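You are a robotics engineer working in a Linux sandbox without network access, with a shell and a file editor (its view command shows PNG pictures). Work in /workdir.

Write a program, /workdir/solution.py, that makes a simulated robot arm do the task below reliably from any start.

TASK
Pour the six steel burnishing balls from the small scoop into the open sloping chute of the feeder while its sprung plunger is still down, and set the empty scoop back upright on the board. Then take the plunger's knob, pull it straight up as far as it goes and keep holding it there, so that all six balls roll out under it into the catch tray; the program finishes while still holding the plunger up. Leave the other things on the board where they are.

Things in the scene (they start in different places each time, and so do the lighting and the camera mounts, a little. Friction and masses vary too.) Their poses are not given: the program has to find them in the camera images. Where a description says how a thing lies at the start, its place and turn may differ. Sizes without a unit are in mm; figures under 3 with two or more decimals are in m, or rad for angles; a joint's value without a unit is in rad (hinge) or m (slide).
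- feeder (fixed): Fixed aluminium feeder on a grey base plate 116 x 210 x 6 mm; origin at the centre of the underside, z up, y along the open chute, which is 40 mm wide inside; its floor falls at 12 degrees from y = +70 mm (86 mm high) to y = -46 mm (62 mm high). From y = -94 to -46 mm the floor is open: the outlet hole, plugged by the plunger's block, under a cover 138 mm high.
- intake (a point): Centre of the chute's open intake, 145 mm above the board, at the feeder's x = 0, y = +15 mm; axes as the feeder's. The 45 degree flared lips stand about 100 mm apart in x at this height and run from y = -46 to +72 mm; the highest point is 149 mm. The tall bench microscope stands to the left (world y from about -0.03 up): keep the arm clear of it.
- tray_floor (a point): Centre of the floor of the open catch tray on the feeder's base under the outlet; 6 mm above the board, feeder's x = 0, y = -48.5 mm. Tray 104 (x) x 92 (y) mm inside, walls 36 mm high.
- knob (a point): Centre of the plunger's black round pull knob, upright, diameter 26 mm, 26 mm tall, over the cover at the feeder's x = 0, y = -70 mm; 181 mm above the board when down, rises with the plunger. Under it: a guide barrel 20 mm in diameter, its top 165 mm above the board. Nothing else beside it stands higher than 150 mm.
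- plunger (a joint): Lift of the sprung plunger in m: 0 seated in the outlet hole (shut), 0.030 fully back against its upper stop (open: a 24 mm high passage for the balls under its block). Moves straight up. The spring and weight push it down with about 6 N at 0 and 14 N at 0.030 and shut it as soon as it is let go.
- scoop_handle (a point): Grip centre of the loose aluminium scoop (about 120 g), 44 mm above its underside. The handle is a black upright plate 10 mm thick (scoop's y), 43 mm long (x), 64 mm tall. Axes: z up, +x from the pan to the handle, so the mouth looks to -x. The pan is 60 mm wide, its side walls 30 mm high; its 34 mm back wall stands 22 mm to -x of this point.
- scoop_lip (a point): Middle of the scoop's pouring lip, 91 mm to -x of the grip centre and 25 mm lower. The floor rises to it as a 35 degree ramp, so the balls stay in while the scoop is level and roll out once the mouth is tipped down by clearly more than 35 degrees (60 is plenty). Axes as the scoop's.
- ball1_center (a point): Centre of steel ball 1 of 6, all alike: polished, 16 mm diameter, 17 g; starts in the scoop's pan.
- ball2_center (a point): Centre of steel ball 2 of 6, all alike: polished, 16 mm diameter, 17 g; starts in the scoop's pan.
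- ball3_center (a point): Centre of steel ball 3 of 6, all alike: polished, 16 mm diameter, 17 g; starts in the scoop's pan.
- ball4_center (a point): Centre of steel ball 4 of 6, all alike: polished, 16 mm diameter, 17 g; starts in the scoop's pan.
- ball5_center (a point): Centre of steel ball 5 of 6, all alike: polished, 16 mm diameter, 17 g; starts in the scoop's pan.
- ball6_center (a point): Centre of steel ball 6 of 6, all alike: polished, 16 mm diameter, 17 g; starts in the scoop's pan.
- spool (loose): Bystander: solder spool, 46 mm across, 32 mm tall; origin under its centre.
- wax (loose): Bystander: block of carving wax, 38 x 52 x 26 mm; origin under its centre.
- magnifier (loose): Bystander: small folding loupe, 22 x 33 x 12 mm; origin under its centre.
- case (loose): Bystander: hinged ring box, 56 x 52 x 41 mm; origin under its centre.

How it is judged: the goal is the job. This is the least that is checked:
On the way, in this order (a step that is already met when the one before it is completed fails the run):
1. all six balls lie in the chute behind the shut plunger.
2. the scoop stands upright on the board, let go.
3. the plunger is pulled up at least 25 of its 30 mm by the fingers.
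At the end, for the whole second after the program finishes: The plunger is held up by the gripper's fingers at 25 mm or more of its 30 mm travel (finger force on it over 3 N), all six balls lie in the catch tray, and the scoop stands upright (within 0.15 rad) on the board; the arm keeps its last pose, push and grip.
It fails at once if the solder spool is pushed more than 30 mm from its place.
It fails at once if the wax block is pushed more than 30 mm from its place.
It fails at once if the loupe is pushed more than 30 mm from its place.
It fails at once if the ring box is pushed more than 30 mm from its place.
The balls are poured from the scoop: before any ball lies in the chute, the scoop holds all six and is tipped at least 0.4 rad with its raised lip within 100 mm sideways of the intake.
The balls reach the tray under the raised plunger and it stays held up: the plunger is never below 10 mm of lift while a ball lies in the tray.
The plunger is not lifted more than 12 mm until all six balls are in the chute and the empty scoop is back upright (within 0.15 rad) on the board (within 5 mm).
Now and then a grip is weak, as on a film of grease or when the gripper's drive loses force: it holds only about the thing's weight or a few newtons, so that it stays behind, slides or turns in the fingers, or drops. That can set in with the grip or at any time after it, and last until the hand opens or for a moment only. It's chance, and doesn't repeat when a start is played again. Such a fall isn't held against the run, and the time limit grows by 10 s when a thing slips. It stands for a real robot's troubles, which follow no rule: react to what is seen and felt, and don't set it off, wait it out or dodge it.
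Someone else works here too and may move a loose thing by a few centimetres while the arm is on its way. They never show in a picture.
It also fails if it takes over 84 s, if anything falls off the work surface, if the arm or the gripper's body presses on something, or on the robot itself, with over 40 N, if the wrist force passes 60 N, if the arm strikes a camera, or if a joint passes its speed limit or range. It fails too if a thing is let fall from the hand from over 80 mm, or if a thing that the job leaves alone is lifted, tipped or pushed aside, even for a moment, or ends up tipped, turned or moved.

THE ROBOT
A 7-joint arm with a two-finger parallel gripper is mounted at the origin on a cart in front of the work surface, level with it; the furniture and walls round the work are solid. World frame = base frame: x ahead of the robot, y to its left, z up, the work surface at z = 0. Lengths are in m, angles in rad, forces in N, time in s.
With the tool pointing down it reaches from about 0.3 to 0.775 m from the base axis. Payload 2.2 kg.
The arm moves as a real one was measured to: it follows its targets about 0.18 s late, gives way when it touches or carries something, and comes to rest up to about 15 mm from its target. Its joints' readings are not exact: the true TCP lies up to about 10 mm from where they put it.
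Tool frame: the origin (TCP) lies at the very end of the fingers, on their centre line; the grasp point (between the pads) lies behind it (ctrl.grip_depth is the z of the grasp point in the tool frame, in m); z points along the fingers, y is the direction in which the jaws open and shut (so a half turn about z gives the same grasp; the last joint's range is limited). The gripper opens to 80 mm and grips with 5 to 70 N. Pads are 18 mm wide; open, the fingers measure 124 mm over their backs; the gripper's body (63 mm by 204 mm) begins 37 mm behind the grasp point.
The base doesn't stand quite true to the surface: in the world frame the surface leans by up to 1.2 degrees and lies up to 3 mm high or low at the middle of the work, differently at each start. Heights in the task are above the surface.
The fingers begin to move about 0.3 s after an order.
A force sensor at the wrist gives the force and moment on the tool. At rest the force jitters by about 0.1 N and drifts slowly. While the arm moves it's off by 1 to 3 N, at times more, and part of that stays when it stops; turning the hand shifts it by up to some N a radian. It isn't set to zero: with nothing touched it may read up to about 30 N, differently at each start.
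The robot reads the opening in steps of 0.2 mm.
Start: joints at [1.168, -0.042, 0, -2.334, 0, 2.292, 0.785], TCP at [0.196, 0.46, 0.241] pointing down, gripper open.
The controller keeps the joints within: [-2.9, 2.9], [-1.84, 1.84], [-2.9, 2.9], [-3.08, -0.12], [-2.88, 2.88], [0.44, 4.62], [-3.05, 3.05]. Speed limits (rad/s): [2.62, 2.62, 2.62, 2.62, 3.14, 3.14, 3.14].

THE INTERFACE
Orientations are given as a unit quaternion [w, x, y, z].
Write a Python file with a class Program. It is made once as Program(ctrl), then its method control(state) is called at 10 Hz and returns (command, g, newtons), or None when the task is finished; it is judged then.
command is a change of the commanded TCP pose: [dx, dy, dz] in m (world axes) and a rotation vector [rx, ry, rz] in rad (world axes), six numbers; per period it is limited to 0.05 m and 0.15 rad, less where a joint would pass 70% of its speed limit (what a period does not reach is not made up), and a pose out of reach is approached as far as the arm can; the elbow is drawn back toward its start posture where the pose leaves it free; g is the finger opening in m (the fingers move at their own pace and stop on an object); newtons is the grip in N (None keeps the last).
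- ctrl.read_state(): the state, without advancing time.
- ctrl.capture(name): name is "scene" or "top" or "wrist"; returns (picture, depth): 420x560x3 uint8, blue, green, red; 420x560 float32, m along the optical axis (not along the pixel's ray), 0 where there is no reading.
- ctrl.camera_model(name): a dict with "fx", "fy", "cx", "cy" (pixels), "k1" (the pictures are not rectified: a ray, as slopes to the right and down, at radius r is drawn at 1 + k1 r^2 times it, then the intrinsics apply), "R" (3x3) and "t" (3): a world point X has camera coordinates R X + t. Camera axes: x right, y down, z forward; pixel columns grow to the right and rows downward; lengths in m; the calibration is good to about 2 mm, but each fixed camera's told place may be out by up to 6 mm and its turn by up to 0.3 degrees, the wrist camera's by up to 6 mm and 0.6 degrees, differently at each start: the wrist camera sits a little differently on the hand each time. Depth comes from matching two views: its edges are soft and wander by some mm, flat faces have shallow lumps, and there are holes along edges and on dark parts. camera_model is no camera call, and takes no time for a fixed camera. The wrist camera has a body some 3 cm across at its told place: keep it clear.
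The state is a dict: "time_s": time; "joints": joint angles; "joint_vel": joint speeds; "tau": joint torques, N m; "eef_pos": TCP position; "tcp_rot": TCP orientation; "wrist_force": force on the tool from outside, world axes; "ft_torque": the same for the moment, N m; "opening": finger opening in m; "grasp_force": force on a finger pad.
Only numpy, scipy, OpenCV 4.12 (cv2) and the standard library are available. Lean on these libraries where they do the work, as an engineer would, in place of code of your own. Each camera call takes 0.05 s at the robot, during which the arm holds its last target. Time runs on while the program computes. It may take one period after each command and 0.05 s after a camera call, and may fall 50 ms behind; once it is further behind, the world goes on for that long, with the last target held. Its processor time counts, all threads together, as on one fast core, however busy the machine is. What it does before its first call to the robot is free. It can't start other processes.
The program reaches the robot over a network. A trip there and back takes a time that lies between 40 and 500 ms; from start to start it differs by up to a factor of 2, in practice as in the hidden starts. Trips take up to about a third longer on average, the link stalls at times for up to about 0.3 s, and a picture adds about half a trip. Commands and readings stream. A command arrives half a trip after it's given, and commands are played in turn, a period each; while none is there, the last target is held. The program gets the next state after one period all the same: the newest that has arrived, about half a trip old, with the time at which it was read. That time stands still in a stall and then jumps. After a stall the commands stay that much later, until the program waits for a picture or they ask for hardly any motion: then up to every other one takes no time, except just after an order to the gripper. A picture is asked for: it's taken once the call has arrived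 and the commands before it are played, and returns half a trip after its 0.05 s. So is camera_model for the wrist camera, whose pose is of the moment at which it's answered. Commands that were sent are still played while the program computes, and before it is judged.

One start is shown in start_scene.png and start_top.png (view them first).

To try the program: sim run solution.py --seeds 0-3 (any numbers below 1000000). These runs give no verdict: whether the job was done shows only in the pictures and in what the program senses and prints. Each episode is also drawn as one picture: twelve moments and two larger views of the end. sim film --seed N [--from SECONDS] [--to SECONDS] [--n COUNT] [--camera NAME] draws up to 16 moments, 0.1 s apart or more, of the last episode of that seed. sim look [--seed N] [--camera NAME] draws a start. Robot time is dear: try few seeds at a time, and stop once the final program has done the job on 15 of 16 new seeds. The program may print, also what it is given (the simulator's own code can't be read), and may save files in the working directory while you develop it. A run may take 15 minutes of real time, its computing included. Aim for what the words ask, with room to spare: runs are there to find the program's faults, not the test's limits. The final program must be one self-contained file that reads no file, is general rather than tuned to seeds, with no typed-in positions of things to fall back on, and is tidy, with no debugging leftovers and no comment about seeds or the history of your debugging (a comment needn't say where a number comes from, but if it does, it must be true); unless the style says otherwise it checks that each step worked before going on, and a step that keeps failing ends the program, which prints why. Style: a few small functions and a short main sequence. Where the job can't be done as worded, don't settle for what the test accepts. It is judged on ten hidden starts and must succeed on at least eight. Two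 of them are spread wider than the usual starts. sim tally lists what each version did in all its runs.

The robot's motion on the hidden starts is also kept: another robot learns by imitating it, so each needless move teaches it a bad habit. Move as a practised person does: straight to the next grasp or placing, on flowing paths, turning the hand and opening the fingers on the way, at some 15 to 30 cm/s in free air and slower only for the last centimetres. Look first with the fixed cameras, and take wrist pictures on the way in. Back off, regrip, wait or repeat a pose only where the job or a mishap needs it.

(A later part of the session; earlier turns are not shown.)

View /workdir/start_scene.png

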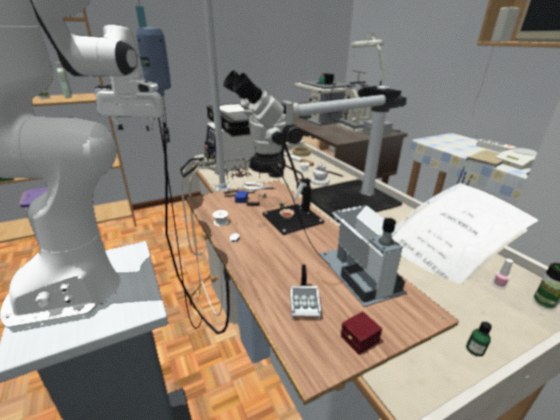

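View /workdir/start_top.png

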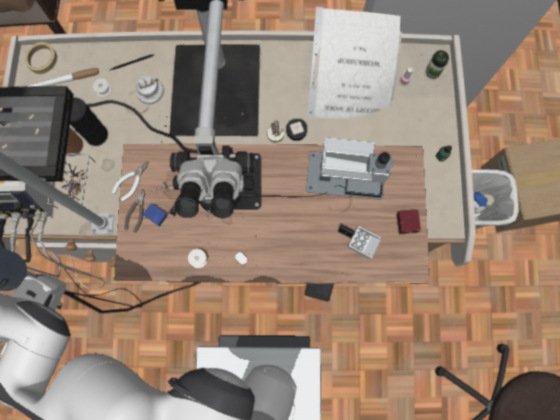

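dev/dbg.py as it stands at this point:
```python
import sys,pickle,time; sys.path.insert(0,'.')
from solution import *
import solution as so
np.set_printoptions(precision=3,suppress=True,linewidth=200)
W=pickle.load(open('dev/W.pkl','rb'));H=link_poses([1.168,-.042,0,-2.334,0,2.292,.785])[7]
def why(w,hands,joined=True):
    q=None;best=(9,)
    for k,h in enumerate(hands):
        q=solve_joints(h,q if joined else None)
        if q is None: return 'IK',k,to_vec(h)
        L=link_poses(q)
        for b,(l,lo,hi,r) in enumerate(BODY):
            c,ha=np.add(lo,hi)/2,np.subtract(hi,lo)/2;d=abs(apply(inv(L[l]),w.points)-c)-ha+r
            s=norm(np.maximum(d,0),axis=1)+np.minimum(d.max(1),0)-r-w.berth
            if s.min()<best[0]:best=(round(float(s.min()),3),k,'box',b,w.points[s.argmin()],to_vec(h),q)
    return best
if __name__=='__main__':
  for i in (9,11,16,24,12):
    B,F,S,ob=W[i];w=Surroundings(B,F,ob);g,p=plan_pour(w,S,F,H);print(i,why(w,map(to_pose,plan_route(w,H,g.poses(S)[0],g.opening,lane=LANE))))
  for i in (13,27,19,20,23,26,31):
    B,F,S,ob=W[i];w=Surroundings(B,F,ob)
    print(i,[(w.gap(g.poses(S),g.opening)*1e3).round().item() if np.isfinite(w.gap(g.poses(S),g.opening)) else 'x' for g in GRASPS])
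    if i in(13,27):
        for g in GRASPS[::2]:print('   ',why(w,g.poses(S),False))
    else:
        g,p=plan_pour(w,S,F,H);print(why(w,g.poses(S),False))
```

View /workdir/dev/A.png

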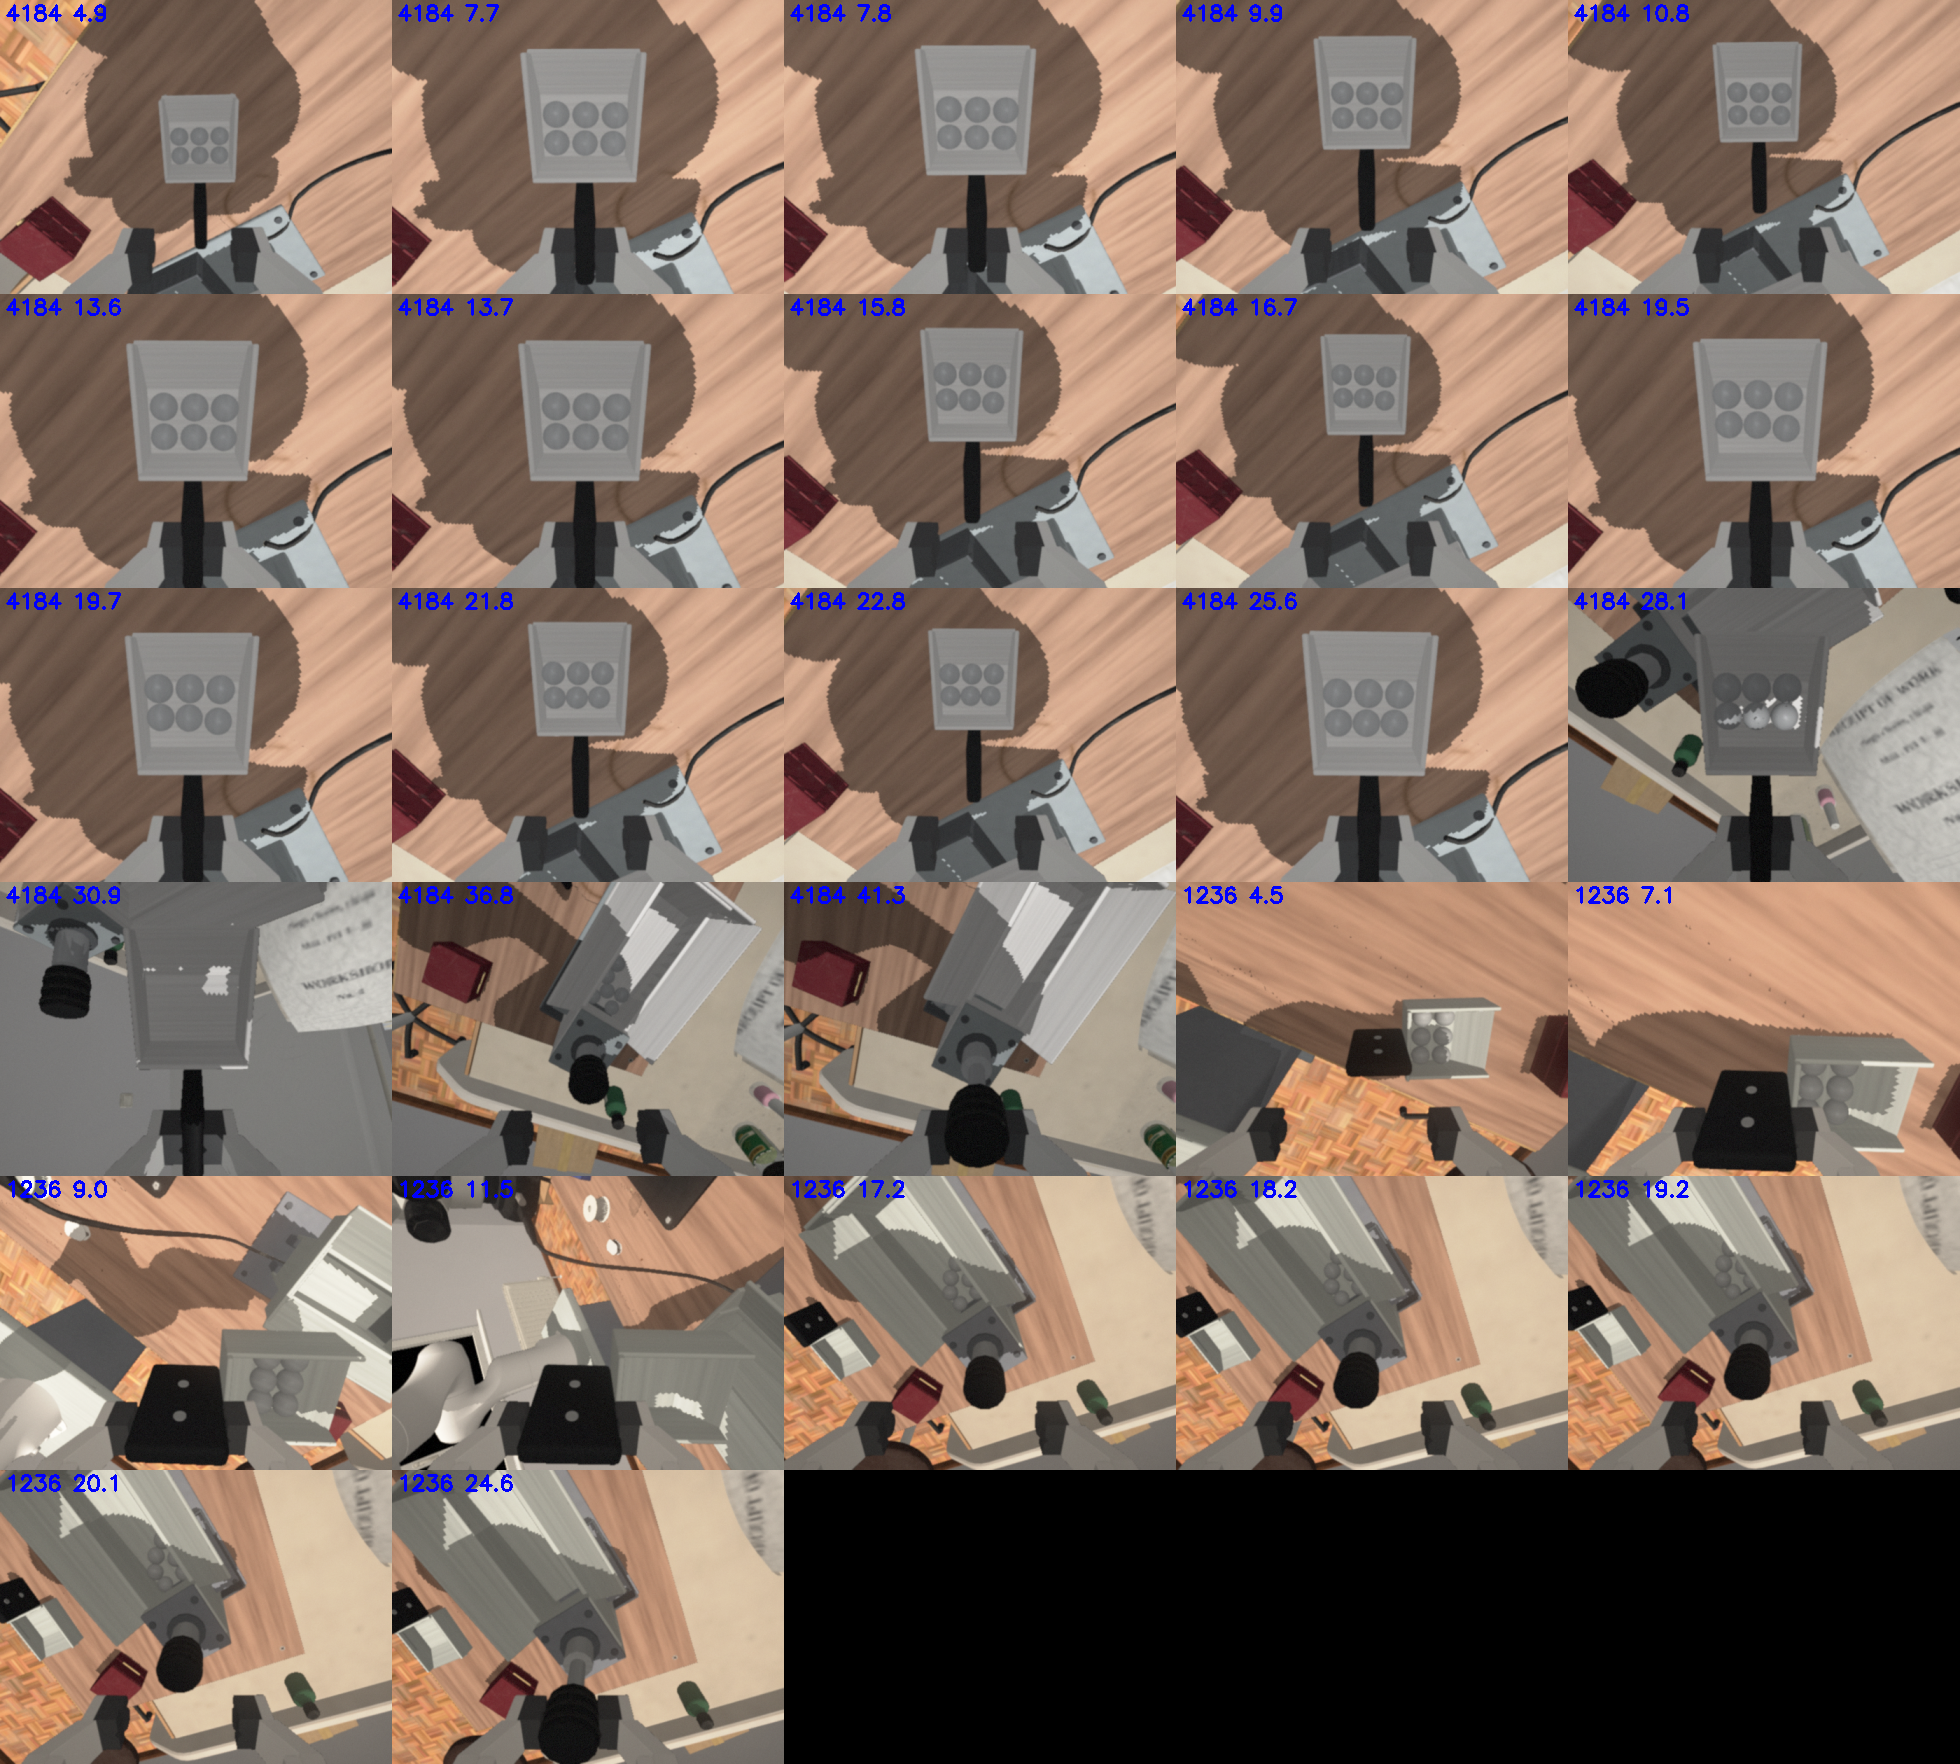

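```bash
cd /workdir; cat > dev/l2.py <<'E'
from dbg import *
log,pics,R,_,_=pickle.load(open(f'dev/r4184.pkl','rb'))
for st,ref,trim,op in log[:36]:print(f"{st['time_s']:.2f}",st['joints'].round(2),st['joint_vel'].round(1),((to_vec(link_poses(st['joints'])[7])-ref)*1e3).round().astype(int))
print([(round(st['time_s'],1),round(st['grasp_force'])) for st,*_ in log if st['grasp_force']>0 and st['time_s']<27])
E
python3 dev/l2.py
cat > dev/cb.py <<'E'
from dbg import *
import glob
def cb(shape,T,points):
    (lo, hi), cell = np.array(shape.hollow), 0.0015
    local = apply(inv(T), points)
    local = local[within(local, lo, hi)]
    local = local[shape.tree.query(local)[0] > 0.003]
    local = local[np.unique((local//cell)@(1,1e3,1e6),return_index=True)[1]]
    if not len(local):return []
    grid=np.stack(np.meshgrid(*(np.arange(a+.005,b-.005,cell) for a,b in zip(lo,hi))),-1).reshape(-1,3)
    grid=grid[cKDTree(local).query(grid,distance_upper_bound=.009)[0]>.006]
    grid=grid[cKDTree(local).query(grid,distance_upper_bound=.009)[0]<.009]
    d=cdist(grid,local); up=local[:,2]>grid[:,2:]-.002
    v=(abs(d-.0078)<.001)&up
    out=[]
    free=np.ones(len(grid),bool)
    while free.any() and len(out)<9:
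        s=v.sum(1)*free;k=s.argmax()
        if s[k]<5:break
        out.append((int(s[k]),int(grid[k,2]*1e3)));v[:,d[k]<.0098]=False;free&=norm(grid-grid[k],axis=1)>.0135
    return out
from scipy.spatial.distance import cdist
for f in sys.argv[1:] or glob.glob('dev/r*.pkl'):
    log,pics,R,_,_=pickle.load(open(f,'rb'))
    for n,T,P,r in R:
        t=time.process_time();print(n,r,cb(SCOOP if n=='S' else FEEDER,T,P),round(time.process_time()-t,2))
E
python3 dev/cb.py
```

```text
0.00 [ 1.17 -0.04  0.   -2.33 -0.    2.29  0.79] [-0. -0. -0.  0.  0.  0.  0.] [-2  5  1  0  0  0]
1.20 [ 1.17 -0.04  0.   -2.33 -0.    2.29  0.79] [-0. -0.  0. -0. -0.  0. -0.] [-6 16  4  0  0  0]
1.29 [ 1.17 -0.04  0.   -2.33 -0.    2.29  0.79] [ 0.  0. -0.  0. -0. -0. -0.] [-12  34   9   0   0   0]
1.40 [ 1.17 -0.04 -0.   -2.33 -0.    2.29  0.79] [-0.  0. -0. -0. -0. -0. -0.] [-20  56  15  -2   0   0]
1.50 [ 1.16 -0.04 -0.01 -2.34 -0.    2.29  0.79] [-0.1 -0.  -0.1 -0.1 -0.   0.  -0. ] [-25  75  18 -11   0   6]
1.60 [ 1.16 -0.05 -0.02 -2.36  0.    2.3   0.77] [-0.1 -0.1 -0.1 -0.3  0.   0.1 -0.2] [-28  87  18 -29   1  15]
1.70 [ 1.14 -0.07 -0.04 -2.4  -0.    2.32  0.75] [-0.2 -0.2 -0.2 -0.5 -0.   0.2 -0.3] [-27  92  17 -60   3  21]
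1.79 [ 1.12 -0.09 -0.06 -2.45 -0.    2.33  0.72] [-0.2 -0.3 -0.2 -0.5 -0.1  0.2 -0.4] [ -26   95   17 -106    4   24]
1.90 [ 1.1  -0.13 -0.08 -2.51 -0.01  2.36  0.67] [-0.2 -0.3 -0.2 -0.6 -0.1  0.2 -0.5] [ -23   92   17 -157    4   24]
2.00 [ 1.07 -0.16 -0.1  -2.56 -0.02  2.38  0.61] [-0.2 -0.4 -0.3 -0.5 -0.1  0.2 -0.6] [ -22   91   18 -198    4   23]
2.10 [ 1.05 -0.2  -0.13 -2.62 -0.04  2.4   0.54] [-0.2 -0.4 -0.3 -0.5 -0.2  0.2 -0.8] [ -23   89   19 -223    4   20]
2.20 [ 1.03 -0.23 -0.16 -2.67 -0.06  2.42  0.45] [-0.2 -0.3 -0.3 -0.5 -0.2  0.2 -0.9] [ -24   88   21 -234    4   16]
2.30 [ 1.   -0.26 -0.19 -2.72 -0.08  2.44  0.36] [-0.3 -0.3 -0.3 -0.4 -0.2  0.2 -1. ] [ -25   86   22 -238    5   13]
2.40 [ 0.97 -0.29 -0.23 -2.76 -0.11  2.46  0.26] [-0.3 -0.3 -0.4 -0.4 -0.3  0.2 -1. ] [ -25   85   22 -238    6   10]
2.50 [ 0.94 -0.31 -0.27 -2.79 -0.13  2.48  0.16] [-0.3 -0.2 -0.4 -0.3 -0.3  0.2 -1. ] [ -24   84   21 -234    7    7]
2.59 [ 0.91 -0.33 -0.31 -2.82 -0.16  2.49  0.06] [-0.3 -0.2 -0.4 -0.3 -0.3  0.2 -1.1] [ -21   86   19 -230    7    4]
2.70 [ 0.88 -0.35 -0.36 -2.85 -0.2   2.51 -0.06] [-0.3 -0.1 -0.5 -0.2 -0.4  0.1 -1.1] [ -16   84   15 -214    8    2]
2.80 [ 0.85 -0.36 -0.4  -2.88 -0.24  2.52 -0.16] [-0.3 -0.1 -0.5 -0.2 -0.4  0.1 -1. ] [ -11   85   11 -202   10    2]
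2.90 [ 0.81 -0.37 -0.45 -2.89 -0.28  2.53 -0.26] [-0.4 -0.1 -0.5 -0.2 -0.4  0.  -1. ] [  -7   85    7 -193   12    3]
3.00 [ 0.77 -0.38 -0.5  -2.91 -0.32  2.53 -0.36] [-0.4 -0.2 -0.5 -0.2 -0.5  0.  -1. ] [  -5   85    5 -186   14    4]
3.09 [ 0.73 -0.4  -0.54 -2.92 -0.36  2.53 -0.45] [-0.4 -0.2 -0.5 -0.1 -0.5 -0.  -1. ] [  -4   86    5 -185   14    2]
3.19 [ 0.69 -0.42 -0.59 -2.94 -0.41  2.53 -0.55] [-0.4 -0.2 -0.5 -0.1 -0.5 -0.  -1. ] [  -5   85    5 -180   10   -1]
3.29 [ 0.65 -0.44 -0.64 -2.95 -0.45  2.53 -0.65] [-0.4 -0.2 -0.5 -0.1 -0.4 -0.  -1. ] [ -12   83    5 -171    6   -4]
3.40 [ 0.6  -0.45 -0.7  -2.95 -0.5   2.53 -0.77] [-0.4 -0.1 -0.5 -0.  -0.4 -0.  -1.1] [ -22   77    6 -155    3   -6]
3.50 [ 0.57 -0.46 -0.75 -2.95 -0.53  2.53 -0.87] [-0.3 -0.1 -0.6  0.  -0.3 -0.  -1.1] [ -38   73    7 -142    0  -12]
3.60 [ 0.55 -0.47 -0.81 -2.94 -0.55  2.53 -0.98] [-0.1  0.  -0.6  0.1 -0.1 -0.  -1. ] [ -53   72    7 -130   -4  -22]
3.70 [ 0.55 -0.46 -0.87 -2.92 -0.56  2.53 -1.08] [ 0.   0.1 -0.6  0.3  0.   0.  -1. ] [ -65   72   11 -123  -16  -33]
3.80 [ 0.57 -0.45 -0.94 -2.89 -0.55  2.53 -1.18] [ 0.3  0.3 -0.7  0.4  0.2  0.1 -1.1] [ -71   72   14 -117  -30  -34]
3.90 [ 0.61 -0.41 -1.01 -2.84 -0.51  2.55 -1.3 ] [ 0.5  0.5 -0.7  0.5  0.7  0.2 -1.2] [ -75   73   16 -117  -43  -40]
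4.00 [ 0.67 -0.34 -1.09 -2.79 -0.41  2.57 -1.43] [ 0.7  0.8 -0.8  0.5  1.3  0.2 -1.5] [ -77   75   15 -123  -54  -53]
4.09 [ 0.74 -0.26 -1.16 -2.74 -0.27  2.59 -1.59] [ 0.8  1.  -0.7  0.5  1.8  0.1 -1.8] [ -80   80   13 -137  -61  -68]
4.19 [ 0.81 -0.15 -1.21 -2.69 -0.08  2.59 -1.77] [ 0.5  1.2 -0.3  0.5  2.   0.  -1.8] [ -82   83   12 -154  -60  -77]
4.30 [ 0.83 -0.02 -1.22 -2.63  0.14  2.59 -1.96] [-0.1  1.3  0.2  0.6  1.9 -0.  -1.8] [ -77   79   18 -159  -55  -56]
4.40 [ 0.78  0.1  -1.16 -2.56  0.3   2.58 -2.12] [-0.7  1.1  0.7  0.8  1.2 -0.2 -1.3] [ -64   68   28 -139  -45  -18]
4.50 [ 0.7   0.2  -1.08 -2.48  0.39  2.56 -2.23] [-0.9  0.9  0.8  0.7  0.7 -0.2 -0.9] [ -47   53   34 -103  -24   10]
4.59 [ 0.62  0.27 -1.01 -2.42  0.43  2.54 -2.3 ] [-0.9  0.7  0.8  0.6  0.4 -0.1 -0.6] [-34  40  33 -69  -3  20]
[(6.7, 0), (6.8, 70), (6.9, 52), (7.0, 9), (7.1, 9), (7.2, 9), (7.3, 9), (7.4, 9), (7.5, 9), (7.9, 9), (8.0, 9), (8.1, 9), (8.2, 9), (8.3, 9), (8.4, 9), (8.5, 9), (8.6, 9), (8.7, 9), (12.6, 0), (12.7, 70), (12.8, 70), (12.9, 70), (13.0, 70), (13.1, 70), (13.2, 70), (13.3, 70), (13.4, 70), (13.8, 70), (13.9, 70), (14.0, 70), (14.1, 70), (14.2, 70), (14.3, 70), (14.4, 70), (14.5, 70), (14.6, 70), (18.6, 70), (18.7, 70), (18.8, 70), (18.9, 70), (19.0, 70), (19.1, 70), (19.2, 70), (19.3, 70), (19.8, 70), (19.9, 70), (20.0, 70), (20.1, 70), (20.2, 70), (20.3, 70), (20.4, 70), (20.5, 70), (20.6, 70), (20.7, 5), (24.6, 0), (24.7, 70), (24.8, 70), (24.9, 70), (25.0, 70), (25.1, 70), (25.2, 70), (25.3, 70), (25.4, 70), (25.7, 70), (25.8, 70), (25.9, 70), (26.0, 70), (26.1, 70), (26.2, 70), (26.3, 70), (26.4, 70), (26.5, 70), (26.6, 70), (26.7, 70), (26.8, 70), (26.9, 70), (26.9, 70)]
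S 11 [(29, 7), (27, 7), (24, 7), (23, 7), (20, 8), (18, 17), (16, 8), (12, 14), (10, 7)] 0.14
S 10 [(26, 7), (26, 13), (21, 7), (17, 7), (16, 8), (16, 16), (13, 7), (10, 11), (9, 8)] 0.08
S 11 [(39, 8), (28, 11), (28, 8), (19, 11), (17, 16), (17, 10), (17, 19), (12, 7), (10, 11)] 0.11
S 17 [(168, 10), (164, 8), (145, 10), (143, 8), (124, 8), (120, 8), (34, 23), (32, 23), (29, 23)] 0.22
S 17 [(189, 8), (164, 8), (155, 8), (138, 8), (114, 8), (104, 8), (32, 22), (31, 22), (30, 23)] 0.16
S 0 [(20, 11), (16, 23), (15, 23), (14, 10), (12, 19), (10, 7), (9, 10), (8, 10), (6, 7)] 0.03
F 6 [(76, 74), (66, 74), (52, 78), (42, 75), (28, 69), (15, 72), (14, 75), (12, 71), (8, 72)] 0.12
F 0 [(17, 92), (14, 74), (9, 72), (5, 68), (5, 77), (5, 75), (5, 87), (5, 75)] 0.06
S 9 [(157, 10), (126, 11), (115, 10), (77, 10), (63, 10), (23, 8), (14, 25), (10, 23), (7, 23)] 0.07
S 11 [(159, 10), (117, 10), (105, 10), (77, 10), (64, 10), (63, 10), (11, 25), (10, 23), (8, 11)] 0.08
S 0 [(11, 10), (10, 13), (7, 11), (7, 19), (7, 19), (7, 7), (6, 10), (5, 26), (5, 25)] 0.02
F 5 [(81, 77), (66, 74), (42, 78), (40, 71), (28, 74), (20, 71), (17, 74), (10, 74), (8, 77)] 0.13
F 5 [(85, 74), (70, 75), (26, 69), (25, 75), (24, 78), (16, 72), (14, 72), (14, 71), (14, 75)] 0.12
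F 5 [(89, 75), (59, 74), (37, 78), (29, 74), (20, 75), (14, 71), (13, 72), (10, 71), (8, 68)] 0.12
F 6 [(85, 75), (73, 74), (41, 78), (30, 74), (24, 104), (20, 90), (9, 72), (8, 66), (8, 74)] 0.13
F 0 [(20, 74), (12, 71), (11, 78), (6, 83), (6, 75), (6, 87)] 0.06
```

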